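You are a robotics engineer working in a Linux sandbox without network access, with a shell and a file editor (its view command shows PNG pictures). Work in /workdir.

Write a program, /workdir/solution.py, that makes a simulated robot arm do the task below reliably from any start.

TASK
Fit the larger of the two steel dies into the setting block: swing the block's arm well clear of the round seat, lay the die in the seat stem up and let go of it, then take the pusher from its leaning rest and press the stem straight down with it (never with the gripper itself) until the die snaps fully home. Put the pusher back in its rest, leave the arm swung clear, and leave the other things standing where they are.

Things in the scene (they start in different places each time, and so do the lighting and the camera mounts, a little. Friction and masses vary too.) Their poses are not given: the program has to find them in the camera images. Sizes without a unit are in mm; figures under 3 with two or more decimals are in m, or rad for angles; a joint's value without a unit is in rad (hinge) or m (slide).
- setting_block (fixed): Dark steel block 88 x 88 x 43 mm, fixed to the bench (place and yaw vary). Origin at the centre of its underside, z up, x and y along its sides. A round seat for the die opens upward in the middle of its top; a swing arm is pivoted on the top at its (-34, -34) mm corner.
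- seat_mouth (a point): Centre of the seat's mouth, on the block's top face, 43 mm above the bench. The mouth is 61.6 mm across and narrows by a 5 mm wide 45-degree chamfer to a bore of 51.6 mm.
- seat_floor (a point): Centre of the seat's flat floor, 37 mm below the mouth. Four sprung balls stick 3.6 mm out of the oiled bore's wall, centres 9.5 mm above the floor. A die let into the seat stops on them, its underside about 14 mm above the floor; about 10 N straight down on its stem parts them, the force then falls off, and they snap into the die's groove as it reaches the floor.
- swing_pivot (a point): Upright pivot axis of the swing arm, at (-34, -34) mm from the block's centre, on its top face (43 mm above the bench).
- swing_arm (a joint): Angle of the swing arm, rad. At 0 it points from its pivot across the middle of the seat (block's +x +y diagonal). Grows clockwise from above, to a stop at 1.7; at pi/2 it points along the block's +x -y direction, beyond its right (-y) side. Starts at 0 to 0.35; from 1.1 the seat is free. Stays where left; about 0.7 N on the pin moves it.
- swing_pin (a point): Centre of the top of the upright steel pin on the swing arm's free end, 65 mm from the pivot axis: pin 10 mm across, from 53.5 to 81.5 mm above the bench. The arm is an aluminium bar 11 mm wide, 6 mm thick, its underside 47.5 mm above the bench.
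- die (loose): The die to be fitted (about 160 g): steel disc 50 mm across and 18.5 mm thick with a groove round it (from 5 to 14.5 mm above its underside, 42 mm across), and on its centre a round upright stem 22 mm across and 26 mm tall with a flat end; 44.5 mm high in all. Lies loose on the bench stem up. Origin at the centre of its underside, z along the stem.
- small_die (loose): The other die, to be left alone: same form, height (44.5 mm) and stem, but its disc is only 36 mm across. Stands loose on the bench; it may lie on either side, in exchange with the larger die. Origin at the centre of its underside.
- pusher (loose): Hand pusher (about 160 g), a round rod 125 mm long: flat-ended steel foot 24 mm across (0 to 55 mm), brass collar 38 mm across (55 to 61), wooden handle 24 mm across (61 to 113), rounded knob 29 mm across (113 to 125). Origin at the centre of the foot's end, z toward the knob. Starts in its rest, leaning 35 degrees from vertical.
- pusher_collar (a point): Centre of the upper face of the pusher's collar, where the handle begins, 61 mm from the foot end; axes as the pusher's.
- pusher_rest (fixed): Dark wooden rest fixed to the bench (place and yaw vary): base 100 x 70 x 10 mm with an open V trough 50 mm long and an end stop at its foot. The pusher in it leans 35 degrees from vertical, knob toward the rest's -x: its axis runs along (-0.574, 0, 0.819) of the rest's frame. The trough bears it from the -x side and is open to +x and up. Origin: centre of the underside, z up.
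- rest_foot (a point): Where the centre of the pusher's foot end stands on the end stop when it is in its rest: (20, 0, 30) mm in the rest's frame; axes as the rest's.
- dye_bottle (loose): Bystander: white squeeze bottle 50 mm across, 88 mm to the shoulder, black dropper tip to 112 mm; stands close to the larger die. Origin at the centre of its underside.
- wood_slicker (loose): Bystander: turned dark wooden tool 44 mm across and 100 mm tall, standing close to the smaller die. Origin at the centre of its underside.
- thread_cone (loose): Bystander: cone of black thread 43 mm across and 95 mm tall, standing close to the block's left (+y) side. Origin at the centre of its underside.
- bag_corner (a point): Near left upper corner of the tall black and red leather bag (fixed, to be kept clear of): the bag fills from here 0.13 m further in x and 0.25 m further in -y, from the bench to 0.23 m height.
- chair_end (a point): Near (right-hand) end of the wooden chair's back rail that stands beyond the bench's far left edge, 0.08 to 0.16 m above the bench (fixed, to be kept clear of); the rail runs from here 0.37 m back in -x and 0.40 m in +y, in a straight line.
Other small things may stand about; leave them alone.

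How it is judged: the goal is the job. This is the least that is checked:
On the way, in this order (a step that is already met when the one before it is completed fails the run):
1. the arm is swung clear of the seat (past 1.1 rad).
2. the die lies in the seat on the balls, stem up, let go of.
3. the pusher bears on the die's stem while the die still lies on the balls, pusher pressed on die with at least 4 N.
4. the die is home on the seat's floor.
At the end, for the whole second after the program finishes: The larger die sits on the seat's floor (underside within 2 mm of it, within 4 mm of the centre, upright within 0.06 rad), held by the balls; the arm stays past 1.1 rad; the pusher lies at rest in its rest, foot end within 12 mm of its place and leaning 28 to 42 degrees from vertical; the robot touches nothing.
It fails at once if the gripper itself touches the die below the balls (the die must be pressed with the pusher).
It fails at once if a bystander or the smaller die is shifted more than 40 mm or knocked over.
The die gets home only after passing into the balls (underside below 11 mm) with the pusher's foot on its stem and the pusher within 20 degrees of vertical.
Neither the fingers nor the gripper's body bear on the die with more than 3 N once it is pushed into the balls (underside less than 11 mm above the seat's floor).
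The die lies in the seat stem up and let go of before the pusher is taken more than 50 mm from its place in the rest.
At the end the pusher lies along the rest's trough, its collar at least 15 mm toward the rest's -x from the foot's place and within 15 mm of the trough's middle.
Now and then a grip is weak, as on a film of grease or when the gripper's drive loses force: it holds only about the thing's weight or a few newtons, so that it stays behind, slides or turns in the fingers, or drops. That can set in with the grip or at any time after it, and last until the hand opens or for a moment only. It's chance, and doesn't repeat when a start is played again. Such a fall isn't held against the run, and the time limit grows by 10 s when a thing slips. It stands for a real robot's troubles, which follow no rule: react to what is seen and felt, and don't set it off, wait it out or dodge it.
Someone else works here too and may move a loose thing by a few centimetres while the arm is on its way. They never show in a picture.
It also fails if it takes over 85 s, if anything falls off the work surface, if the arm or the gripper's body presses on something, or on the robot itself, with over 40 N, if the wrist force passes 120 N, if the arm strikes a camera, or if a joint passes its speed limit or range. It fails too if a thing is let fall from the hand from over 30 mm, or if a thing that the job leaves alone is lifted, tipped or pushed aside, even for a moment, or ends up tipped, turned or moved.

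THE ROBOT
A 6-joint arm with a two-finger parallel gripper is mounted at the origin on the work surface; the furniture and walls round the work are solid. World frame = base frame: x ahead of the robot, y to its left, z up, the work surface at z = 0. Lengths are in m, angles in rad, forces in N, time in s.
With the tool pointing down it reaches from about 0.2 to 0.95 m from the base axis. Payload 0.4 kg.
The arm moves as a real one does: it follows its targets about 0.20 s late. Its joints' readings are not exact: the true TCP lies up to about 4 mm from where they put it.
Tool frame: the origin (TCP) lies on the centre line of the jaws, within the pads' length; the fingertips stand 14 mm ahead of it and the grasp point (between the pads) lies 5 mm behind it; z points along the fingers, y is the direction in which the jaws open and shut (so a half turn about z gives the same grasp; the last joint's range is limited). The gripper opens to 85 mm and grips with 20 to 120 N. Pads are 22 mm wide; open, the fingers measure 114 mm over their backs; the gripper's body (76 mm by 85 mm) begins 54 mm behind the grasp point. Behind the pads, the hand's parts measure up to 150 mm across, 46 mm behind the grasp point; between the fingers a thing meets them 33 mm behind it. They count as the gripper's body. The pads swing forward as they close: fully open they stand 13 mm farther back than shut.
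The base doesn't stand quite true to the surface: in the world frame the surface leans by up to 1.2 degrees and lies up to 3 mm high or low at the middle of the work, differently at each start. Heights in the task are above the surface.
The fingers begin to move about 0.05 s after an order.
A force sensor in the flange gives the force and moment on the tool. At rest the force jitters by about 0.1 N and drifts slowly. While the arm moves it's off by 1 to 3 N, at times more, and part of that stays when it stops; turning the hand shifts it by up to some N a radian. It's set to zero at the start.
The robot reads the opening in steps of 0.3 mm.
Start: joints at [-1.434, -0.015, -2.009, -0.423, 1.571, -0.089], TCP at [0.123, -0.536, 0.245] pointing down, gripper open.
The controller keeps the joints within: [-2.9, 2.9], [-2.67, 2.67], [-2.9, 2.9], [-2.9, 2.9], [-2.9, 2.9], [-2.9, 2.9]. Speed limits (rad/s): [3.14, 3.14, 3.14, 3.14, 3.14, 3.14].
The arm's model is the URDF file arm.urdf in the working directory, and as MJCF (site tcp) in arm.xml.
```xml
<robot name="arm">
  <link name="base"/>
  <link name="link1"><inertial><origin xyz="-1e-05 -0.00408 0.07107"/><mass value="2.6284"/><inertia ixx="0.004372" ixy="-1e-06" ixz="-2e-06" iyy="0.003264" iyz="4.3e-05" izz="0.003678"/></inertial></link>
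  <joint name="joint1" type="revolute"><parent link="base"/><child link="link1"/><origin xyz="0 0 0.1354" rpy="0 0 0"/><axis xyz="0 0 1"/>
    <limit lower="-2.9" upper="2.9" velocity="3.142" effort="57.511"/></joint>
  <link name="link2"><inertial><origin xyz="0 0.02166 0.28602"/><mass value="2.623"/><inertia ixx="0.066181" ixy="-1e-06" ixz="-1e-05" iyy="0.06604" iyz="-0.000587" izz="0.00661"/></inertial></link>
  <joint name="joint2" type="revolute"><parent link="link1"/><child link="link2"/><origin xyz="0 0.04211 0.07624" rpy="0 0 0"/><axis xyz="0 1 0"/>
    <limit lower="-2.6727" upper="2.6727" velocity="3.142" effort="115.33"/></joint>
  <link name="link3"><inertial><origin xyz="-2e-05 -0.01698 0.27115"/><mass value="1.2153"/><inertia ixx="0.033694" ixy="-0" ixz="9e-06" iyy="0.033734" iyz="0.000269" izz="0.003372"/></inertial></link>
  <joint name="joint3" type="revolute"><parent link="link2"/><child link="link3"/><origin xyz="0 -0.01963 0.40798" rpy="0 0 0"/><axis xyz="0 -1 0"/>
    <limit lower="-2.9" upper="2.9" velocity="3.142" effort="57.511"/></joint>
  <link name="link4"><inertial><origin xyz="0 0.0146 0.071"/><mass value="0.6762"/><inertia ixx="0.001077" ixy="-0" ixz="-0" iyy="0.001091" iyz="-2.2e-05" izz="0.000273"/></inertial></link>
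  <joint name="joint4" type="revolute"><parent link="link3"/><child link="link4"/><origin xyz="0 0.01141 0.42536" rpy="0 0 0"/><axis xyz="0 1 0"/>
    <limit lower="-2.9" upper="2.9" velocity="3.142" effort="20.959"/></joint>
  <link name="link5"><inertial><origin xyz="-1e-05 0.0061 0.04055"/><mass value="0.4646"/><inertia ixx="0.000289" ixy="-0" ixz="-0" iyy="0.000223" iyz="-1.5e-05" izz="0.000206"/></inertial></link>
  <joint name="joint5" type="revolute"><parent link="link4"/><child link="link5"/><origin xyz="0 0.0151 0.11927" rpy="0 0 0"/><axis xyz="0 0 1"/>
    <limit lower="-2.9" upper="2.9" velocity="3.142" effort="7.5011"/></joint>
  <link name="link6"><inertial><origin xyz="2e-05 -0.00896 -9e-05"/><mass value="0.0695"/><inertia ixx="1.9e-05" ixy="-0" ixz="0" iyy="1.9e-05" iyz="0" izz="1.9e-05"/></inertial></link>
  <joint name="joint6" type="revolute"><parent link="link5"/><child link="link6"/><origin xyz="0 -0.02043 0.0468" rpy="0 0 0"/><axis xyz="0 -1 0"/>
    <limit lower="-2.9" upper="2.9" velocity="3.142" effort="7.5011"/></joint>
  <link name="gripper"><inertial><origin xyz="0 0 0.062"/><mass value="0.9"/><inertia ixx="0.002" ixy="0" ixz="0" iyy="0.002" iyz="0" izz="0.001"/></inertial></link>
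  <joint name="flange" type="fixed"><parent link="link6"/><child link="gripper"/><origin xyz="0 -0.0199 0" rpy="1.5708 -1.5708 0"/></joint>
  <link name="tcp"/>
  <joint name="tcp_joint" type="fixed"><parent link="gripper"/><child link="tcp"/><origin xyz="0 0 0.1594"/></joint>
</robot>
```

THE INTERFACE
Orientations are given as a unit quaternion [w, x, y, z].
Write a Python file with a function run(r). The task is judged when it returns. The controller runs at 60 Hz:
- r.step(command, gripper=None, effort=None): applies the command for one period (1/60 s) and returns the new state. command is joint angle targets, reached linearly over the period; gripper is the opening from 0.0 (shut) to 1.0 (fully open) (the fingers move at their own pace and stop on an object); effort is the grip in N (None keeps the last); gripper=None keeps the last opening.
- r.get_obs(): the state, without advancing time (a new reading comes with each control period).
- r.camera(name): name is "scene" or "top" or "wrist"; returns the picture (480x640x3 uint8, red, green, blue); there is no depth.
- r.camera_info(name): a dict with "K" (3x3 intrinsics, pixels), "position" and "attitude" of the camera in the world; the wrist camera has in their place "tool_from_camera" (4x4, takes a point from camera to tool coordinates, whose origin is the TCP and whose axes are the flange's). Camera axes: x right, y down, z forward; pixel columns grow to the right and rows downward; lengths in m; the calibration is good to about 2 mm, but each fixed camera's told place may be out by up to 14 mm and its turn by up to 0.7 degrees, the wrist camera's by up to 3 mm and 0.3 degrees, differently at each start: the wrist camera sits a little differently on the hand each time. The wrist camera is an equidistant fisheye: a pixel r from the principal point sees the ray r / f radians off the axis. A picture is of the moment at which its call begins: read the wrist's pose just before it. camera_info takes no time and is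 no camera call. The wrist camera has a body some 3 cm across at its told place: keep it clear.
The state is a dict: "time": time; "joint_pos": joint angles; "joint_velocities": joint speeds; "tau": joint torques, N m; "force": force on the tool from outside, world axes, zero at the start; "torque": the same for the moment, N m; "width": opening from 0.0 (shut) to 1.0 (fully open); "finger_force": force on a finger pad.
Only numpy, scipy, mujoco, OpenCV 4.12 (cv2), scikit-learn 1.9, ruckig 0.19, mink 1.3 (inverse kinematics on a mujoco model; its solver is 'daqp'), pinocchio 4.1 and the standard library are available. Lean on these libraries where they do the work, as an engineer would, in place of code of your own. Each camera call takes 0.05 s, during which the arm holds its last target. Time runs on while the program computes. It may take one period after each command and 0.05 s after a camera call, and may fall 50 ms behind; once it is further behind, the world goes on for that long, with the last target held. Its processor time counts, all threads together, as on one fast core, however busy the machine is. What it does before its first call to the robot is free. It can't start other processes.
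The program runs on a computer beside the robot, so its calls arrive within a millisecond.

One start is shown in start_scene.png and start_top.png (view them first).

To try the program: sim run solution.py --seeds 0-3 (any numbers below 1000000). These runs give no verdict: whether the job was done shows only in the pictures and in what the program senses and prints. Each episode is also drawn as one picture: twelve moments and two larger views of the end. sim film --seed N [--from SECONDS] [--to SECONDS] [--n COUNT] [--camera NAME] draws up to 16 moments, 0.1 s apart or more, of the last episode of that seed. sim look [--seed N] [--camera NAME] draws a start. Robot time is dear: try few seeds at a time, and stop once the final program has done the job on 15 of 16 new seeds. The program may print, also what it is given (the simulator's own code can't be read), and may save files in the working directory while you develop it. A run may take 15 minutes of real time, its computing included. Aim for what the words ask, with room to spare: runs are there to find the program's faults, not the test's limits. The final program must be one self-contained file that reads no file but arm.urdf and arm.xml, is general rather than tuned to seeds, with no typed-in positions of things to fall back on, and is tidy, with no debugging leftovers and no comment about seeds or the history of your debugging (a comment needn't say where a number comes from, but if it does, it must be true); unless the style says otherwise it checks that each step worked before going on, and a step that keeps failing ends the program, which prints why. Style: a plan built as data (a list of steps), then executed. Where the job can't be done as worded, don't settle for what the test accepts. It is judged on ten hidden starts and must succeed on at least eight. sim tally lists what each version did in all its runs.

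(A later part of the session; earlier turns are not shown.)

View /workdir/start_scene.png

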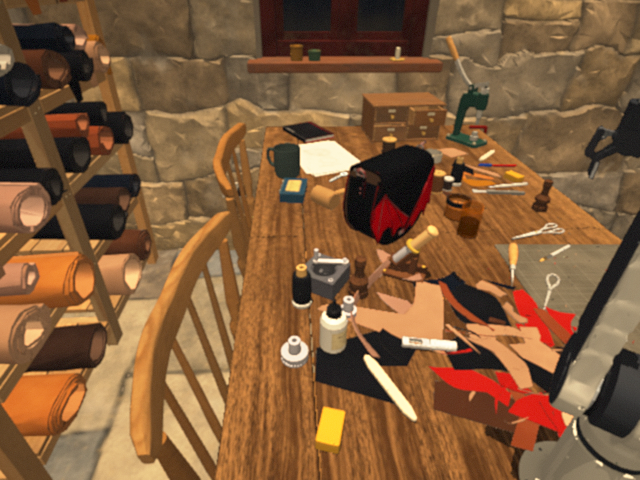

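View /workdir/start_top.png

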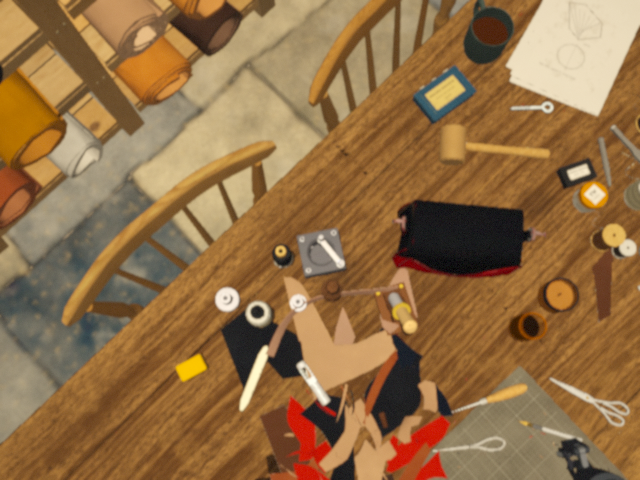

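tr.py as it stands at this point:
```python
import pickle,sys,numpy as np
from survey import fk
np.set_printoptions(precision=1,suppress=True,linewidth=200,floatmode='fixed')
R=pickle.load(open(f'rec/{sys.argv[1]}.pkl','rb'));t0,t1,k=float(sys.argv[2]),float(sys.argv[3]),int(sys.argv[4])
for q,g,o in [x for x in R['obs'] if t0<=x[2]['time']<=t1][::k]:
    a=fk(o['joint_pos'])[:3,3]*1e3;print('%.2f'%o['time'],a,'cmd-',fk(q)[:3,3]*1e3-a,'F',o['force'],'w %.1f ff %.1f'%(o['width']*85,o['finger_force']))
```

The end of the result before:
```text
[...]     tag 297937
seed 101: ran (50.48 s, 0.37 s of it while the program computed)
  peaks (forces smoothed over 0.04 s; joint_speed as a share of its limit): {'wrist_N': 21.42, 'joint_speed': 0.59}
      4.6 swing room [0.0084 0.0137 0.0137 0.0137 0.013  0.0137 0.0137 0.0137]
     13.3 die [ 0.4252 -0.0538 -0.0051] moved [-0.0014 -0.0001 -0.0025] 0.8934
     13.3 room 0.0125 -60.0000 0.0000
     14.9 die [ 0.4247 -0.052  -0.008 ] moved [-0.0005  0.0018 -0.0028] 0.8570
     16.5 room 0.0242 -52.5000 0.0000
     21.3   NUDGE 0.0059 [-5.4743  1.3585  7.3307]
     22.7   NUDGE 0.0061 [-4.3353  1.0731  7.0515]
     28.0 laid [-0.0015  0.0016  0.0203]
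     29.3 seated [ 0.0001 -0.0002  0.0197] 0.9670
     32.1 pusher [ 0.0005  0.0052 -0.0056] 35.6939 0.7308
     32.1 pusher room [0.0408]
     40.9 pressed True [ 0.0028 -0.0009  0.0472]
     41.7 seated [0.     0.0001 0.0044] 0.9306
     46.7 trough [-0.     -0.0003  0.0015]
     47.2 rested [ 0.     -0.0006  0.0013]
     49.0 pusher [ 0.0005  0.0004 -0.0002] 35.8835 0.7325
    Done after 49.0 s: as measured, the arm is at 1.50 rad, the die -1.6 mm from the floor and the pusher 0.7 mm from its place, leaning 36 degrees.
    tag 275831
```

```bash
cd /workdir; python tr.py 297937 19.2 24.5 8; echo; python tr.py 275831 22.6 28.2 8
```

```text
19.20 [ 546.2 -116.6   72.3] cmd- [-0.0 -0.3 -4.0] F [-0.5 -0.5 -0.8] w 20.0 ff 59.1
19.33 [ 546.3 -116.7   69.5] cmd- [-0.1 -0.2 -4.2] F [-0.7  0.3  0.4] w 20.0 ff 59.1
19.47 [ 547.6 -116.2   68.3] cmd- [-1.4 -0.2  0.1] F [-6.4  5.4 11.4] w 20.0 ff 60.4
19.60 [ 547.9 -116.2   68.4] cmd- [-1.7 -0.2  0.0] F [-5.9  3.9 10.6] w 20.0 ff 60.4
19.73 [ 547.8 -116.2   68.5] cmd- [-1.5 -0.2 -0.1] F [-2.1  2.7  6.2] w 20.0 ff 59.9
19.87 [ 547.6 -116.2   68.5] cmd- [-1.5 -0.0  1.5] F [-0.5  1.6  5.2] w 20.0 ff 59.8
20.00 [ 546.6 -116.2   68.7] cmd- [-0.8  0.4  3.4] F [0.8 0.6 0.5] w 20.0 ff 59.4
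20.13 [ 545.6 -116.5   69.9] cmd- [0.2 0.7 2.5] F [ 0.2 -1.4 -1.7] w 20.0 ff 59.2
20.27 [ 545.2 -116.4   70.8] cmd- [0.7 0.6 1.6] F [-0.4 -2.0 -2.2] w 20.0 ff 59.1
20.40 [ 545.2 -116.4   71.6] cmd- [0.6 0.6 0.8] F [ 0.0 -1.8 -2.3] w 20.0 ff 59.1
20.53 [ 545.3 -116.3   71.9] cmd- [0.5 0.5 0.5] F [-0.2 -1.7 -2.2] w 20.0 ff 59.1
20.67 [ 545.4 -116.3   72.0] cmd- [0.5 0.4 0.4] F [-0.1 -1.6 -2.3] w 20.0 ff 59.1
20.80 [ 545.4 -116.1   72.1] cmd- [0.4 0.2 0.3] F [-0.2 -1.2 -2.1] w 20.0 ff 59.1
20.93 [ 545.5 -115.9   72.1] cmd- [ 0.5  0.1 -2.6] F [-0.2 -1.5 -2.4] w 20.0 ff 59.1
21.07 [ 546.0 -115.9   71.8] cmd- [ 0.0  0.1 -5.2] F [-0.5 -1.2 -1.8] w 20.0 ff 59.1
21.20 [ 546.5 -116.0   69.2] cmd- [-0.7  0.2 -5.0] F [-0.1 -1.4 -2.0] w 20.0 ff 59.1
21.33 [ 546.5 -115.5   66.4] cmd- [-0.9 -0.3 -2.2] F [ 0.4 -1.0 -2.0] w 20.0 ff 59.1
21.47 [ 546.4 -115.4   65.3] cmd- [-1.0 -0.5 -1.0] F [ 0.9 -0.9 -1.5] w 20.0 ff 59.1
21.60 [ 546.3 -115.3   65.0] cmd- [-1.0 -0.6 -0.8] F [ 1.4 -0.8 -1.7] w 20.0 ff 59.1
21.73 [ 546.3 -115.3   64.9] cmd- [-1.2 -0.8 -1.1] F [ 2.3 -0.8 -1.6] w 20.0 ff 59.1
21.87 [ 546.2 -115.3   64.7] cmd- [-1.4 -1.0 -1.3] F [ 3.0 -0.6 -1.5] w 20.0 ff 59.1
22.00 [ 546.2 -115.3   64.4] cmd- [-1.5 -1.2 -1.5] F [ 4.1 -0.2 -0.8] w 20.0 ff 59.2
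22.13 [ 546.1 -115.4   64.1] cmd- [-1.4 -1.2 -1.6] F [ 4.5  0.2 -0.5] w 20.0 ff 59.2
22.27 [ 546.1 -115.4   63.7] cmd- [-1.3 -1.2 -1.8] F [ 4.2  0.4 -0.5] w 20.0 ff 59.2
22.40 [ 546.1 -115.4   63.0] cmd- [-1.2 -1.3 -2.4] F [ 3.8  0.4 -0.2] w 20.0 ff 59.2
22.53 [ 546.2 -115.4   62.0] cmd- [-1.1 -1.3 -2.8] F [ 4.1  0.5 -0.6] w 20.0 ff 59.2
22.67 [ 546.2 -115.4   60.5] cmd- [-0.8 -1.2 -2.8] F [ 3.5  1.2 -0.4] w 20.0 ff 59.2
22.80 [ 546.2 -115.5   58.9] cmd- [-0.5 -1.0 -2.5] F [ 4.1  1.2 -0.4] w 20.0 ff 59.2
22.93 [ 546.3 -115.5   57.4] cmd- [-0.2 -0.9 -1.9] F [3.6 0.9 0.0] w 20.0 ff 59.2
23.07 [ 546.3 -115.5   56.1] cmd- [ 0.1 -0.7 -1.1] F [ 3.9  1.4 -0.5] w 20.0 ff 59.2
23.20 [ 546.3 -115.5   55.2] cmd- [ 0.6 -0.4 -0.6] F [ 4.2  1.2 -0.9] w 20.0 ff 59.2
23.33 [ 546.3 -115.5   54.4] cmd- [ 1.3 -0.2 -0.3] F [ 4.5  1.0 -0.7] w 20.0 ff 59.2
23.47 [ 546.3 -115.4   53.6] cmd- [2.1 0.1 0.1] F [ 5.1  1.0 -0.7] w 20.0 ff 59.2
23.60 [ 546.4 -115.3   52.7] cmd- [2.9 0.4 0.6] F [ 4.2  0.9 -0.9] w 20.0 ff 59.2
23.73 [ 546.6 -115.3   51.7] cmd- [3.5 0.6 1.2] F [ 1.7  0.2 -0.9] w 20.0 ff 59.1
23.87 [ 547.1 -115.5   51.0] cmd- [3.5 1.0 1.4] F [-0.9 -1.0 -1.4] w 20.0 ff 59.1
24.00 [ 548.2 -115.2   51.0] cmd- [2.5 1.0 1.3] F [-3.3 -0.7 -1.2] w 20.0 ff 59.1
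24.13 [ 548.3 -115.0   50.7] cmd- [1.5 1.0 1.5] F [-4.7 -0.0 -0.5] w 20.0 ff 59.3
24.27 [ 548.4 -114.9   50.8] cmd- [0.4 1.1 1.5] F [-5.2 -0.4 -0.7] w 20.0 ff 59.2
24.40 [ 549.9 -115.2   52.0] cmd- [-1.1  1.4  0.3] F [-1.4 -1.4 -0.6] w 35.6 ff 0.0

22.61 [ 585.0 -105.5   72.1] cmd- [-1.6 -0.4 -0.1] F [-8.8  0.4  7.6] w 19.7 ff 60.7
22.74 [ 584.7 -105.3   72.0] cmd- [-1.4 -0.6  0.1] F [-5.2 -0.5  4.9] w 19.7 ff 60.3
22.88 [ 584.3 -105.2   71.9] cmd- [-1.4 -0.6  2.2] F [-1.7 -1.4  0.5] w 19.7 ff 59.8
23.01 [ 583.4 -105.9   72.6] cmd- [-0.9  0.2  3.2] F [-2.1 -1.0 -1.6] w 19.7 ff 59.7
23.14 [ 583.0 -106.3   74.8] cmd- [-0.5  0.7  1.2] F [-2.2 -1.4 -2.2] w 19.7 ff 59.7
23.27 [ 582.6 -106.5   75.6] cmd- [-0.1  0.8  0.3] F [-2.5 -1.2 -2.2] w 19.7 ff 59.7
23.41 [ 582.4 -106.5   75.8] cmd- [0.1 0.8 0.1] F [-2.4 -1.2 -2.2] w 19.7 ff 59.7
23.54 [ 582.4 -106.5   75.9] cmd- [0.1 0.8 0.0] F [-2.3 -1.0 -2.1] w 19.7 ff 59.7
23.68 [ 582.4 -106.4   75.9] cmd- [0.1 0.7 0.0] F [-2.2 -1.1 -2.3] w 19.7 ff 59.7
23.81 [ 582.4 -106.1   75.9] cmd- [ 0.1  0.4 -0.7] F [-2.3 -1.2 -2.1] w 19.7 ff 59.7
23.94 [ 582.3 -105.8   75.8] cmd- [ 0.2  0.2 -3.6] F [-2.5 -1.4 -2.1] w 19.7 ff 59.7
24.07 [ 582.7 -105.7   75.0] cmd- [-0.2  0.2 -5.7] F [-2.7 -1.6 -1.1] w 19.7 ff 59.7
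24.21 [ 582.8 -105.6   71.8] cmd- [-0.3  0.0 -5.4] F [-2.9 -1.2 -0.7] w 19.7 ff 59.7
24.34 [ 582.7 -104.9   68.3] cmd- [-0.3 -0.8 -2.4] F [-2.3 -1.8 -1.1] w 19.7 ff 59.7
24.48 [ 582.7 -104.9   66.7] cmd- [-0.4 -1.0 -0.8] F [-1.8 -1.0 -0.9] w 19.7 ff 59.7
24.61 [ 582.7 -105.0   66.2] cmd- [-0.4 -1.0 -0.3] F [-1.3 -0.8 -1.0] w 19.7 ff 59.7
24.74 [ 582.7 -105.1   66.1] cmd- [-0.5 -1.2 -0.8] F [-1.4 -1.0 -0.8] w 19.7 ff 59.7
24.88 [ 582.7 -105.0   65.7] cmd- [-0.6 -1.5 -1.1] F [-0.9 -0.9 -0.8] w 19.7 ff 59.7
25.01 [ 582.7 -105.0   65.2] cmd- [-0.7 -1.9 -1.1] F [-1.2 -1.0 -0.8] w 19.7 ff 59.7
25.14 [ 582.7 -104.9   64.6] cmd- [-0.8 -2.3 -1.0] F [-0.7 -0.6 -0.5] w 19.7 ff 59.7
25.27 [ 582.7 -105.5   64.2] cmd- [-0.9 -1.9 -1.3] F [ 0.2  0.5 -0.5] w 19.7 ff 59.7
25.41 [ 582.8 -105.7   63.8] cmd- [-0.9 -1.6 -1.7] F [ 1.4  1.3 -0.5] w 19.7 ff 59.7
25.54 [ 582.8 -105.9   63.1] cmd- [-0.6 -1.1 -2.1] F [ 1.9  2.5 -0.3] w 19.7 ff 59.8
25.68 [ 582.9 -105.9   61.9] cmd- [-0.1 -0.5 -1.6] F [1.4 2.5 0.1] w 19.7 ff 59.8
25.81 [ 582.8 -105.9   60.9] cmd- [ 0.5  0.2 -0.9] F [2.0 2.2 0.3] w 19.7 ff 59.8
25.94 [ 582.8 -105.8   60.0] cmd- [ 1.5  1.0 -0.4] F [ 2.3  2.0 -0.1] w 19.7 ff 59.8
26.07 [ 582.7 -105.5   58.9] cmd- [2.7 1.5 0.2] F [ 2.4  0.8 -0.2] w 19.7 ff 59.8
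26.21 [ 582.9 -105.4   57.8] cmd- [3.4 2.0 0.9] F [-0.7 -0.7 -1.0] w 19.7 ff 59.7
26.34 [ 583.4 -105.2   56.8] cmd- [3.6 2.3 1.4] F [-2.6 -1.6 -2.0] w 19.7 ff 59.6
26.48 [ 584.7 -105.5   57.0] cmd- [2.7 3.1 0.8] F [-3.7 -0.3 -0.8] w 19.7 ff 59.7
26.61 [ 584.9 -105.1   56.5] cmd- [2.5 3.2 0.9] F [-5.8 -1.2 -1.1] w 19.7 ff 59.7
26.74 [ 585.0 -104.7   56.0] cmd- [1.7 3.0 1.0] F [-7.2 -3.3 -0.5] w 19.7 ff 59.7
26.88 [ 585.0 -104.6   56.0] cmd- [0.4 2.7 0.6] F [-7.4 -3.6 -0.6] w 19.7 ff 59.7
27.01 [ 585.0 -104.6   56.0] cmd- [-1.3  2.4  0.1] F [-8.1 -3.5 -0.7] w 19.7 ff 59.7
27.14 [ 584.8 -104.5   55.8] cmd- [-3.0  1.7 -0.1] F [-5.5 -3.3 -1.4] w 19.7 ff 59.7
27.27 [ 583.9 -103.9   55.6] cmd- [-3.5  0.6 -0.3] F [-1.4 -4.1 -1.6] w 19.7 ff 59.7
27.41 [ 583.1 -103.9   56.2] cmd- [-3.3 -0.3 -1.4] F [ 1.4 -4.9 -2.3] w 19.7 ff 59.6
27.54 [ 582.7 -104.2   56.6] cmd- [-2.8 -1.3 -2.2] F [ 3.0 -4.3 -2.6] w 19.7 ff 59.6
27.68 [ 582.6 -104.4   56.6] cmd- [-2.3 -2.1 -2.6] F [ 2.2 -3.1 -2.4] w 19.7 ff 59.6
27.81 [ 582.6 -104.6   56.6] cmd- [-1.8 -2.9 -2.7] F [ 3.0 -2.6 -1.6] w 19.7 ff 59.7
27.94 [ 582.5 -104.9   56.5] cmd- [-1.1 -3.5 -2.6] F [ 3.1 -2.0 -1.0] w 19.7 ff 59.7
28.07 [ 582.5 -104.9   55.9] cmd- [-0.5 -4.1 -2.0] F [ 4.6 -2.1 -0.2] w 19.7 ff 59.8
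```

```bash
cd /workdir; awk 'length>120{print FNR}' solution.py; md5sum solution.py; sim run solution.py --seeds 200-207 | tee f1.txt | grep -v printed:
```

```text
4c35627b36dc845b92f475bbcb5d95e8  solution.py
seed 200: ran (43.13 s, 0.48 s of it while the program computed)
  peaks (forces smoothed over 0.04 s; joint_speed as a share of its limit): {'wrist_N': 23.0, 'joint_speed': 0.59}
    Done after 41.7 s: as measured, the arm is at 1.53 rad, the die +0.1 mm from the floor and the pusher 2.3 mm from its place, leaning 36 degrees.
seed 201: ran (42.88 s, 0.39 s of it while the program computed)
  peaks (forces smoothed over 0.04 s; joint_speed as a share of its limit): {'wrist_N': 23.32, 'joint_speed': 0.62}
    Done after 41.5 s: as measured, the arm is at 1.55 rad, the die +1.3 mm from the floor and the pusher 0.5 mm from its place, leaning 36 degrees.
seed 202: ran (47.91 s, 0.42 s of it while the program computed)
  peaks (forces smoothed over 0.04 s; joint_speed as a share of its limit): {'wrist_N': 23.16, 'joint_speed': 0.58}
    Done after 46.5 s: as measured, the arm is at 1.54 rad, the die -2.3 mm from the floor and the pusher 0.9 mm from its place, leaning 36 degrees.
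seed 203: ran (43.16 s, 0.74 s of it while the program computed)
  peaks (forces smoothed over 0.04 s; joint_speed as a share of its limit): {'wrist_N': 23.58, 'joint_speed': 0.57}
    Done after 41.7 s: as measured, the arm is at 1.48 rad, the die -0.8 mm from the floor and the pusher 1.2 mm from its place, leaning 35 degrees.
seed 204: ran (44.16 s, 0.41 s of it while the program computed)
  peaks (forces smoothed over 0.04 s; joint_speed as a share of its limit): {'wrist_N': 22.71, 'joint_speed': 0.59}
    Done after 42.8 s: as measured, the arm is at 1.51 rad, the die -0.2 mm from the floor and the pusher 1.8 mm from its place, leaning 36 degrees.
seed 205: ran (42.91 s, 0.39 s of it while the program computed)
  peaks (forces smoothed over 0.04 s; joint_speed as a share of its limit): {'wrist_N': 22.76, 'joint_speed': 0.59}
    Done after 41.6 s: as measured, the arm is at 1.49 rad, the die -1.0 mm from the floor and the pusher 0.7 mm from its place, leaning 35 degrees.
seed 206: ran (44.98 s, 0.51 s of it while the program computed)
  peaks (forces smoothed over 0.04 s; joint_speed as a share of its limit): {'wrist_N': 23.02, 'joint_speed': 0.66}
    Done after 43.6 s: as measured, the arm is at 1.48 rad, the die -1.2 mm from the floor and the pusher 1.7 mm from its place, leaning 36 degrees.
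seed 207: ran (42.6 s, 0.38 s of it while the program computed)
  peaks (forces smoothed over 0.04 s; joint_speed as a share of its limit): {'wrist_N': 22.65, 'joint_speed': 0.59}
    Done after 41.2 s: as measured, the arm is at 1.52 rad, the die -1.4 mm from the floor and the pusher 0.4 mm from its place, leaning 36 degrees.
seed 200 drawn, picture: /workdir/pics/film_67_200.png
seed 201 drawn, picture: /workdir/pics/film_67_201.png
seed 202 drawn, picture: /workdir/pics/film_67_202.png
seed 203 drawn, picture: /workdir/pics/film_67_203.png
seed 204 drawn, picture: /workdir/pics/film_67_204.png
seed 205 drawn, picture: /workdir/pics/film_67_205.png
seed 206 drawn, picture: /workdir/pics/film_67_206.png
seed 207 drawn, picture: /workdir/pics/film_67_207.png
8 run
```

```bash
cd /workdir; sim run solution.py --seeds 208-215 | tee f2.txt | grep -v printed:; sim tally | tail -4
```

```text
seed 208: ran (45.76 s, 0.51 s of it while the program computed)
  peaks (forces smoothed over 0.04 s; joint_speed as a share of its limit): {'wrist_N': 22.46, 'joint_speed': 0.58}
    Done after 44.4 s: as measured, the arm is at 1.55 rad, the die -0.9 mm from the floor and the pusher 0.8 mm from its place, leaning 35 degrees.
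seed 209: ran (43.34 s, 0.47 s of it while the program computed)
  peaks (forces smoothed over 0.04 s; joint_speed as a share of its limit): {'wrist_N': 24.54, 'joint_speed': 0.6}
    Done after 41.9 s: as measured, the arm is at 1.52 rad, the die -1.4 mm from the floor and the pusher 1.2 mm from its place, leaning 35 degrees.
seed 210: ran (44.47 s, 0.2 s of it while the program computed)
  peaks (forces smoothed over 0.04 s; joint_speed as a share of its limit): {'wrist_N': 23.53, 'joint_speed': 0.59}
    Done after 43.1 s: as measured, the arm is at 1.55 rad, the die +1.0 mm from the floor and the pusher 1.5 mm from its place, leaning 36 degrees.
seed 211: ran (44.78 s, 0.28 s of it while the program computed)
  peaks (forces smoothed over 0.04 s; joint_speed as a share of its limit): {'wrist_N': 22.78, 'joint_speed': 0.71}
    Done after 43.4 s: as measured, the arm is at 1.52 rad, the die -0.5 mm from the floor and the pusher 1.5 mm from its place, leaning 36 degrees.
seed 212: ran (46.38 s, 0.58 s of it while the program computed)
  peaks (forces smoothed over 0.04 s; joint_speed as a share of its limit): {'wrist_N': 23.91, 'joint_speed': 0.66}
    Done after 45.0 s: as measured, the arm is at 1.53 rad, the die -0.2 mm from the floor and the pusher 1.7 mm from its place, leaning 35 degrees.
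seed 213: ran (43.46 s, 0.26 s of it while the program computed)
  peaks (forces smoothed over 0.04 s; joint_speed as a share of its limit): {'wrist_N': 23.45, 'joint_speed': 0.58}
    Done after 42.1 s: as measured, the arm is at 1.55 rad, the die -0.9 mm from the floor and the pusher 0.8 mm from its place, leaning 35 degrees.
seed 214: ran (46.69 s, 0.26 s of it while the program computed)
  peaks (forces smoothed over 0.04 s; joint_speed as a share of its limit): {'wrist_N': 23.48, 'joint_speed': 0.59}
    Done after 45.3 s: as measured, the arm is at 1.55 rad, the die +0.2 mm from the floor and the pusher 0.4 mm from its place, leaning 36 degrees.
seed 215: ran (45.32 s, 0.33 s of it while the program computed)
  peaks (forces smoothed over 0.04 s; joint_speed as a share of its limit): {'wrist_N': 22.27, 'joint_speed': 0.64}
    Done after 44.0 s: as measured, the arm is at 1.50 rad, the die +0.6 mm from the floor and the pusher 1.6 mm from its place, leaning 35 degrees.
seed 208 drawn, picture: /workdir/pics/film_75_208.png
seed 209 drawn, picture: /workdir/pics/film_75_209.png
seed 210 drawn, picture: /workdir/pics/film_75_210.png
seed 211 drawn, picture: /workdir/pics/film_75_211.png
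seed 212 drawn, picture: /workdir/pics/film_75_212.png
seed 213 drawn, picture: /workdir/pics/film_75_213.png
seed 214 drawn, picture: /workdir/pics/film_75_214.png
seed 215 drawn, picture: /workdir/pics/film_75_215.png
8 run
version 24, solution.py: 4 runs, on seeds 100-103; peak wrist force 24 N, highest fall 1 mm, largest shift of a thing to be left alone 0 mm
version 25, dev.py: 2 runs, on seeds 101,103; peak wrist force 24 N, highest fall 2 mm, largest shift of a thing to be left alone 0 mm
version 26, dev.py: 2 runs, on seeds 101,103; peak wrist force 23 N, highest fall 2 mm, largest shift of a thing to be left alone 0 mm
version 27, solution.py as it stands: 16 runs, on seeds 200-215; peak wrist force 24 N, highest fall 2 mm, largest shift of a thing to be left alone 0 mm
```

```bash
cd /workdir; python - <<'E'
import cv2,glob,numpy as np
fs=sorted(glob.glob('pics/film_67_2*.png')+glob.glob('pics/film_75_2*.png'),key=lambda f:f[-7:])
T=[];W=[]
for f in fs:
    im=cv2.imread(f); top=im[675:,600:]; wr=im[675:,:600]
    t=cv2.resize(top[170:390,190:450],None,fx=1.9,fy=1.9,interpolation=cv2.INTER_CUBIC); cv2.putText(t,f[-7:-4],(5,22),0,.8,(0,255,255),2); T.append(t)
    w=cv2.resize(wr[60:330,120:480],None,fx=1.35,fy=1.35); cv2.putText(w,f[-7:-4],(5,22),0,.8,(0,255,255),2); W.append(w)
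g=lambda L:np.vstack([np.hstack(L[i:i+4]) for i in range(0,16,4)])
cv2.imwrite('z.png',g(T)); cv2.imwrite('a.png',g(W))
E
md5sum solution.py
```

View /workdir/z.png

View /workdir/a.png

```text
4c35627b36dc845b92f475bbcb5d95e8  solution.py
```

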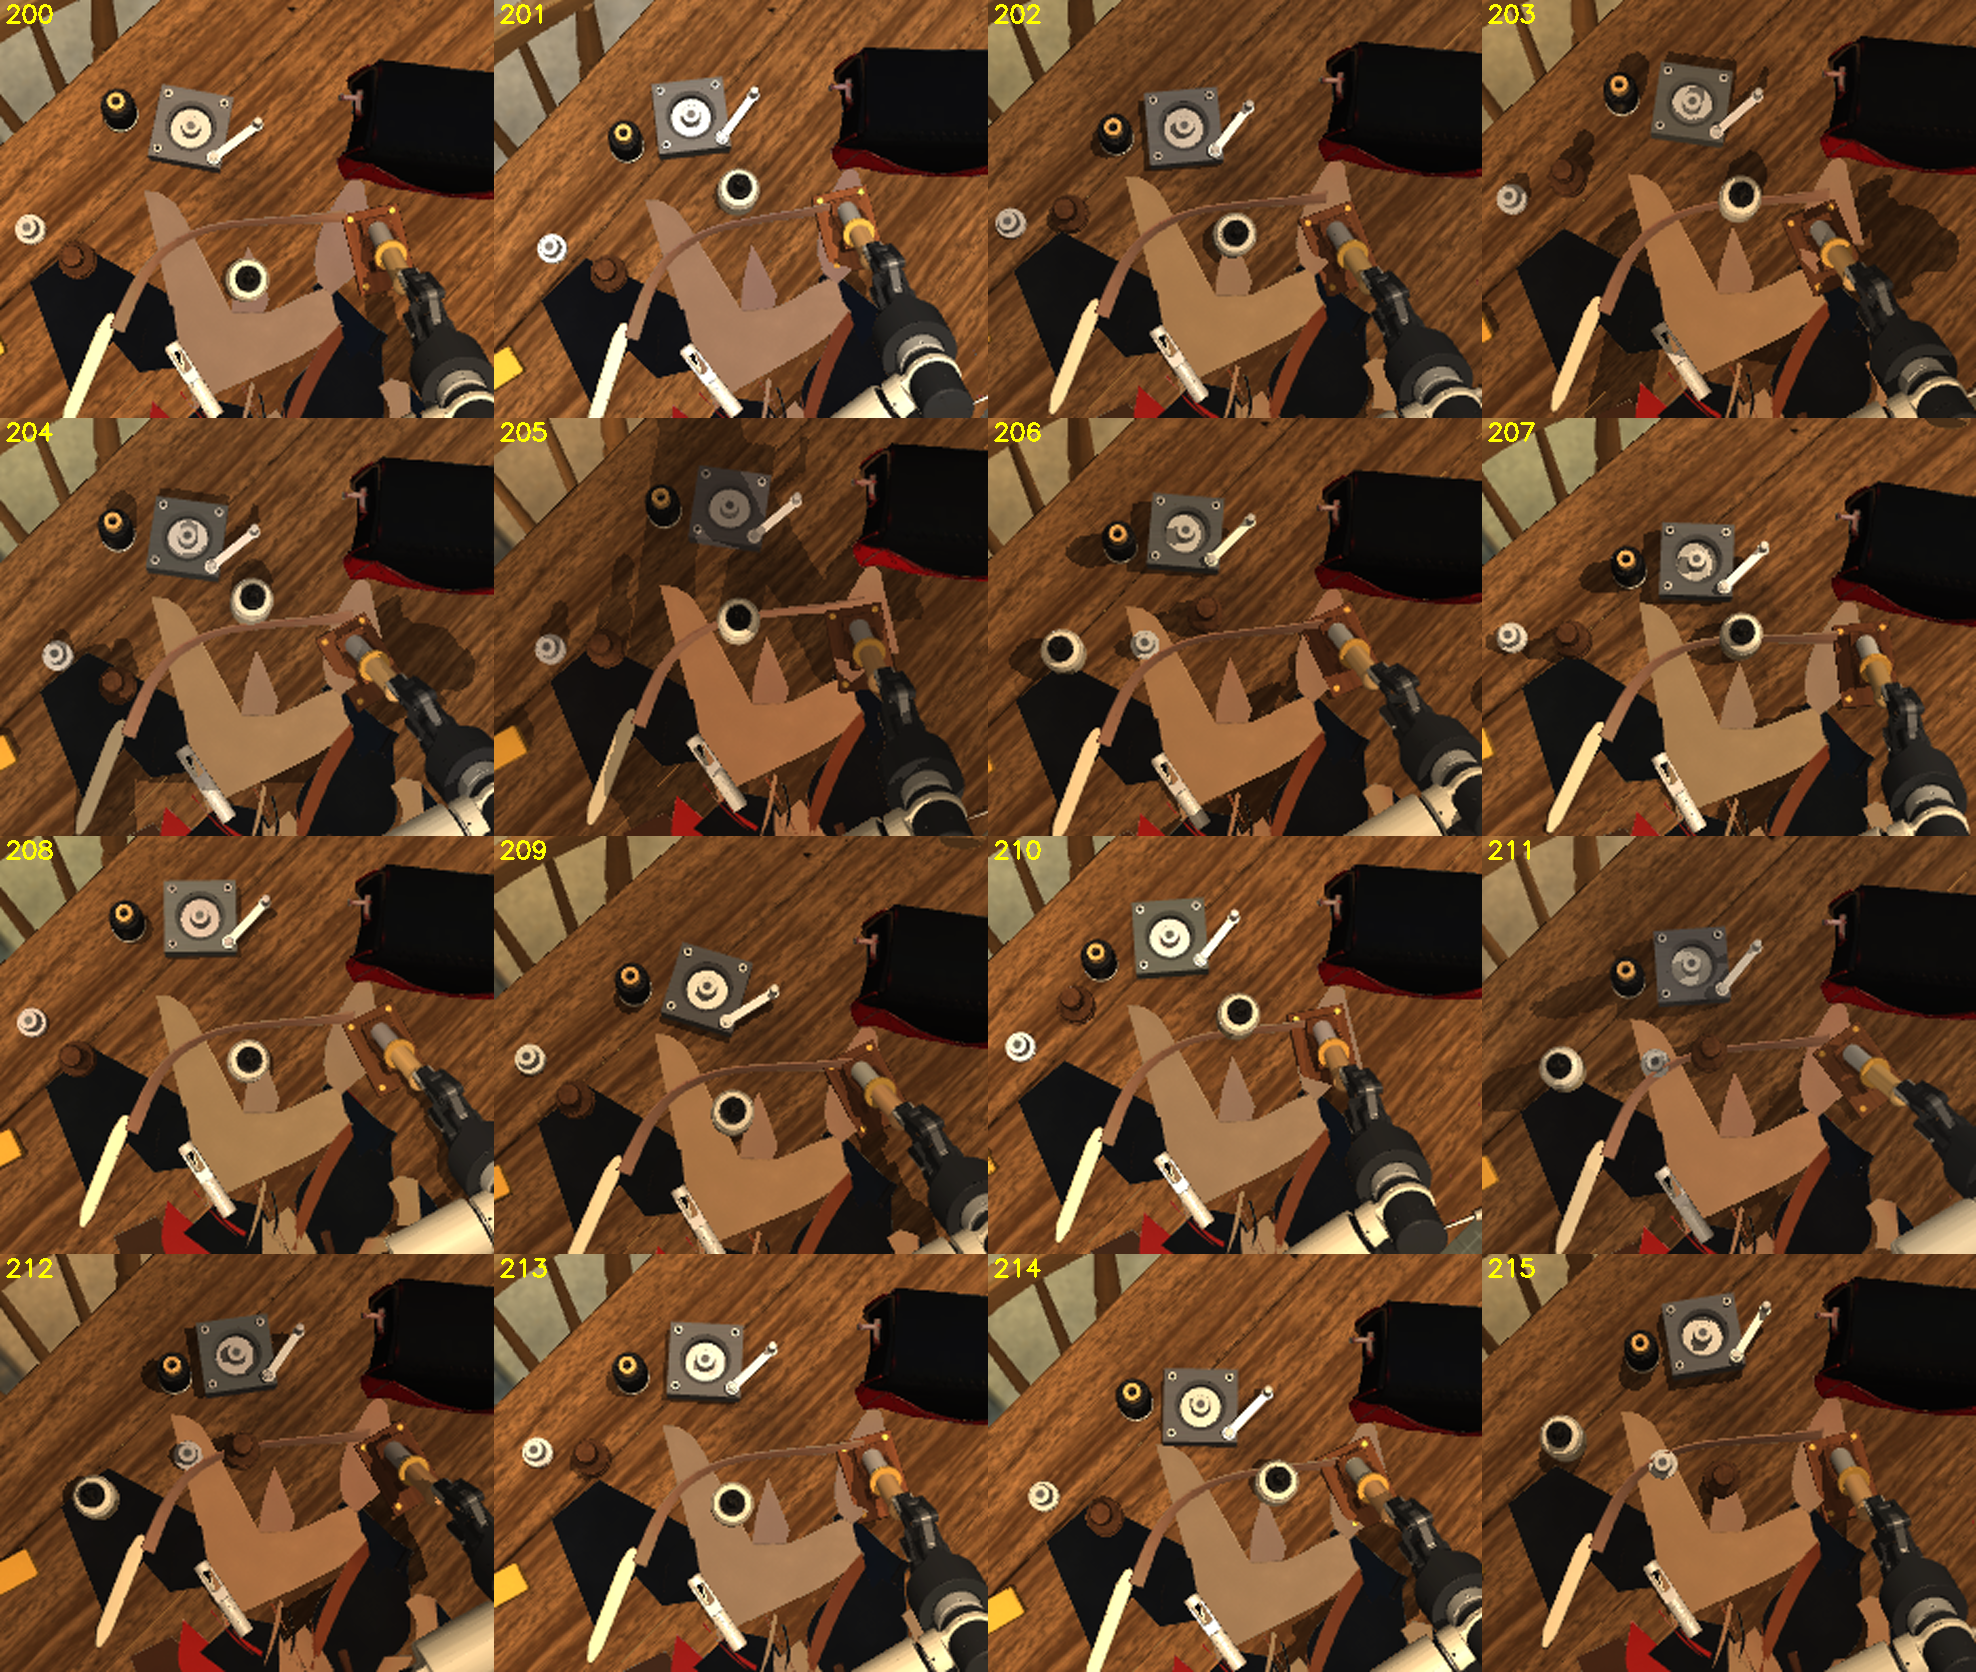

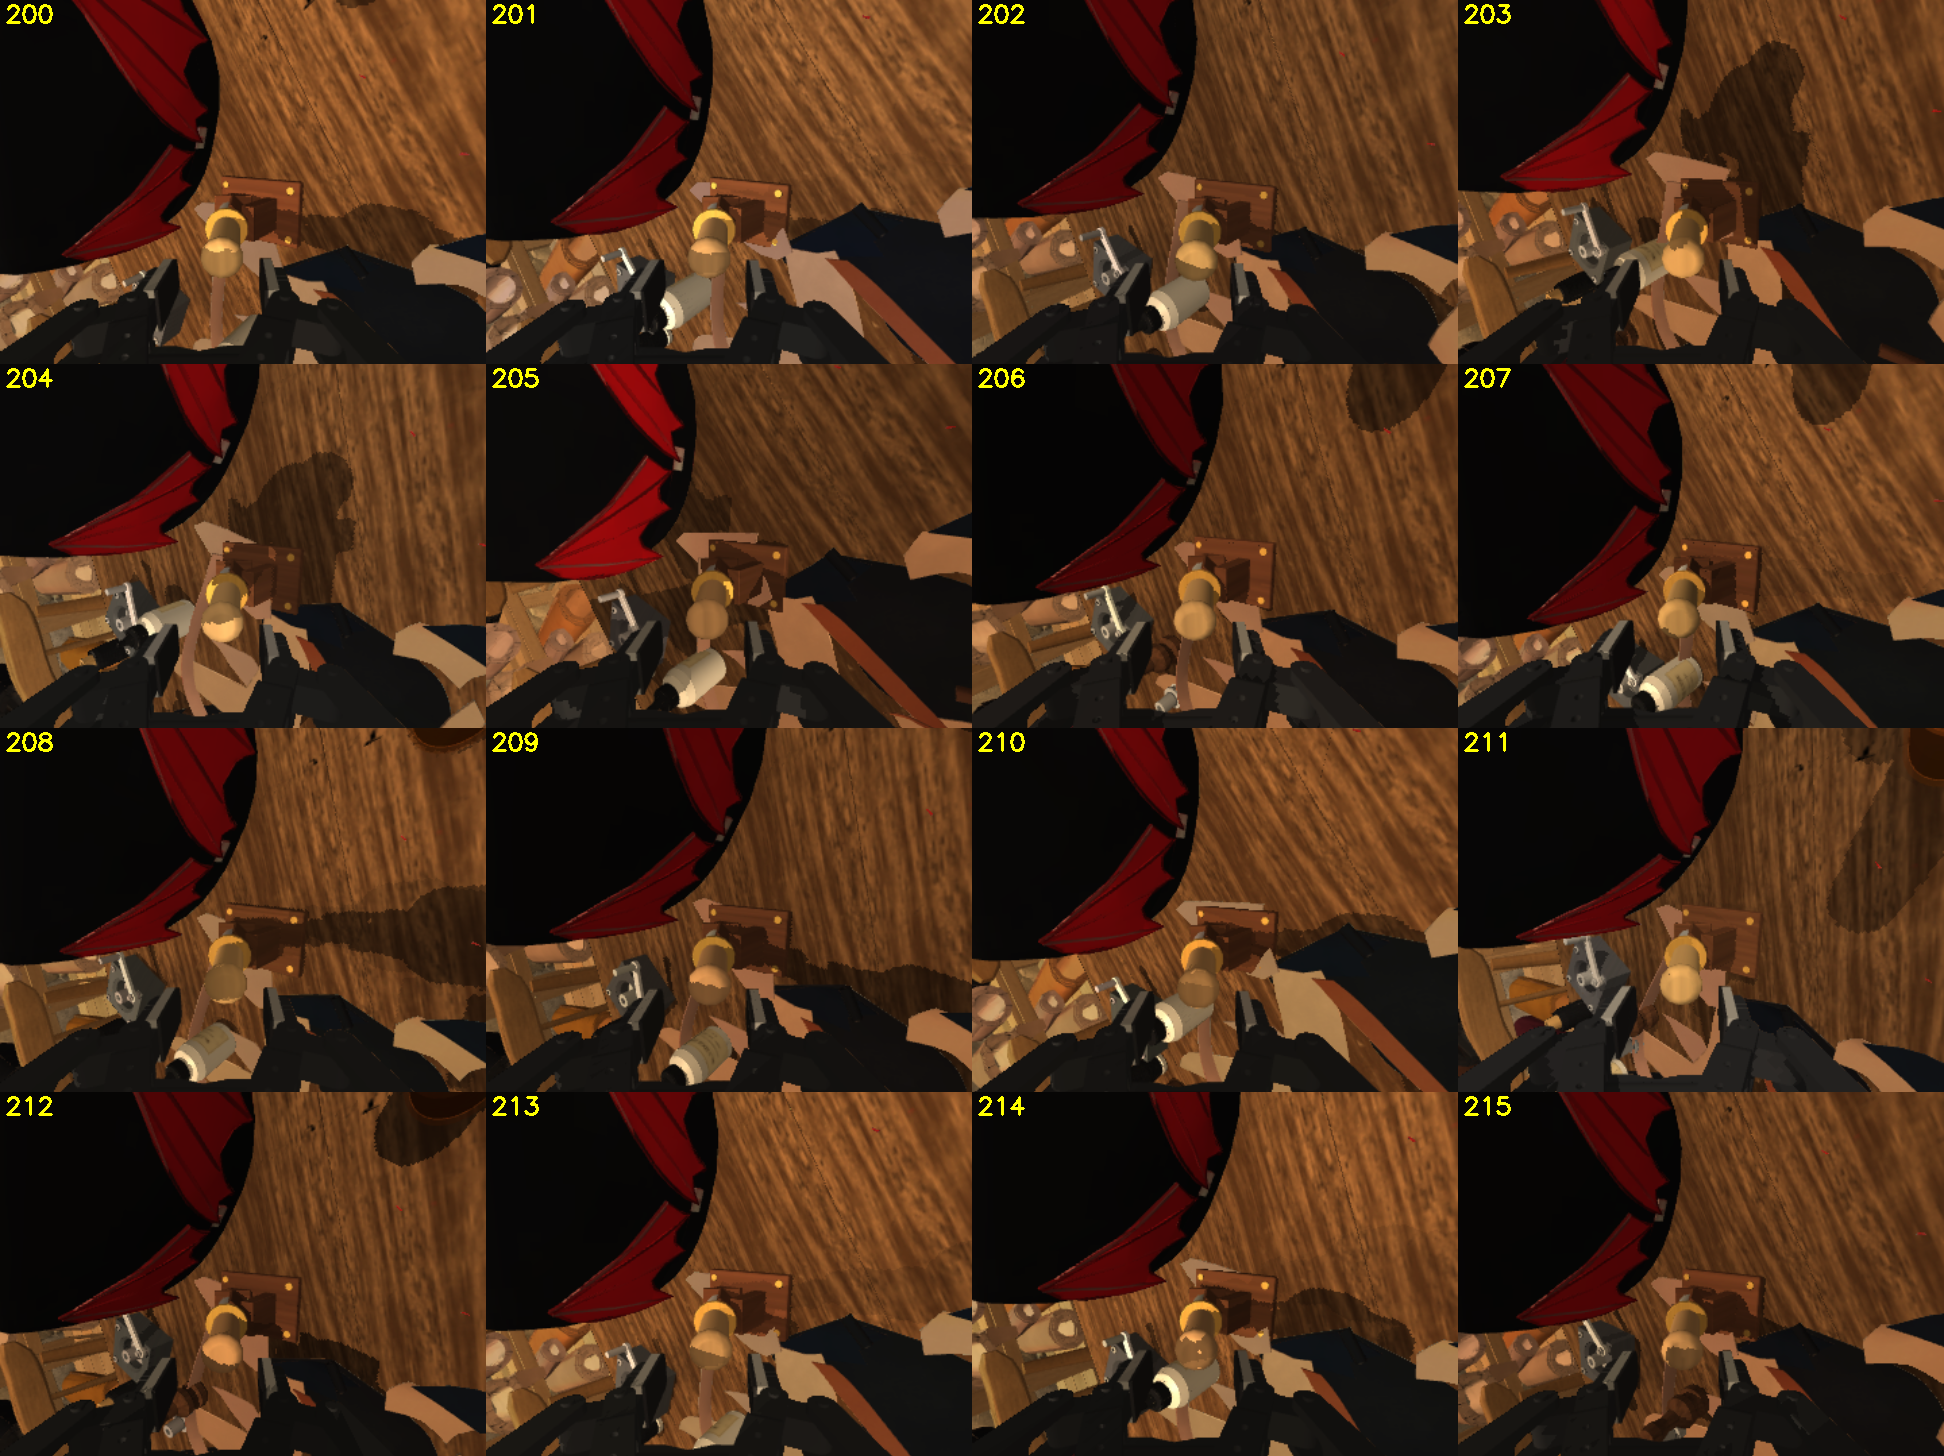

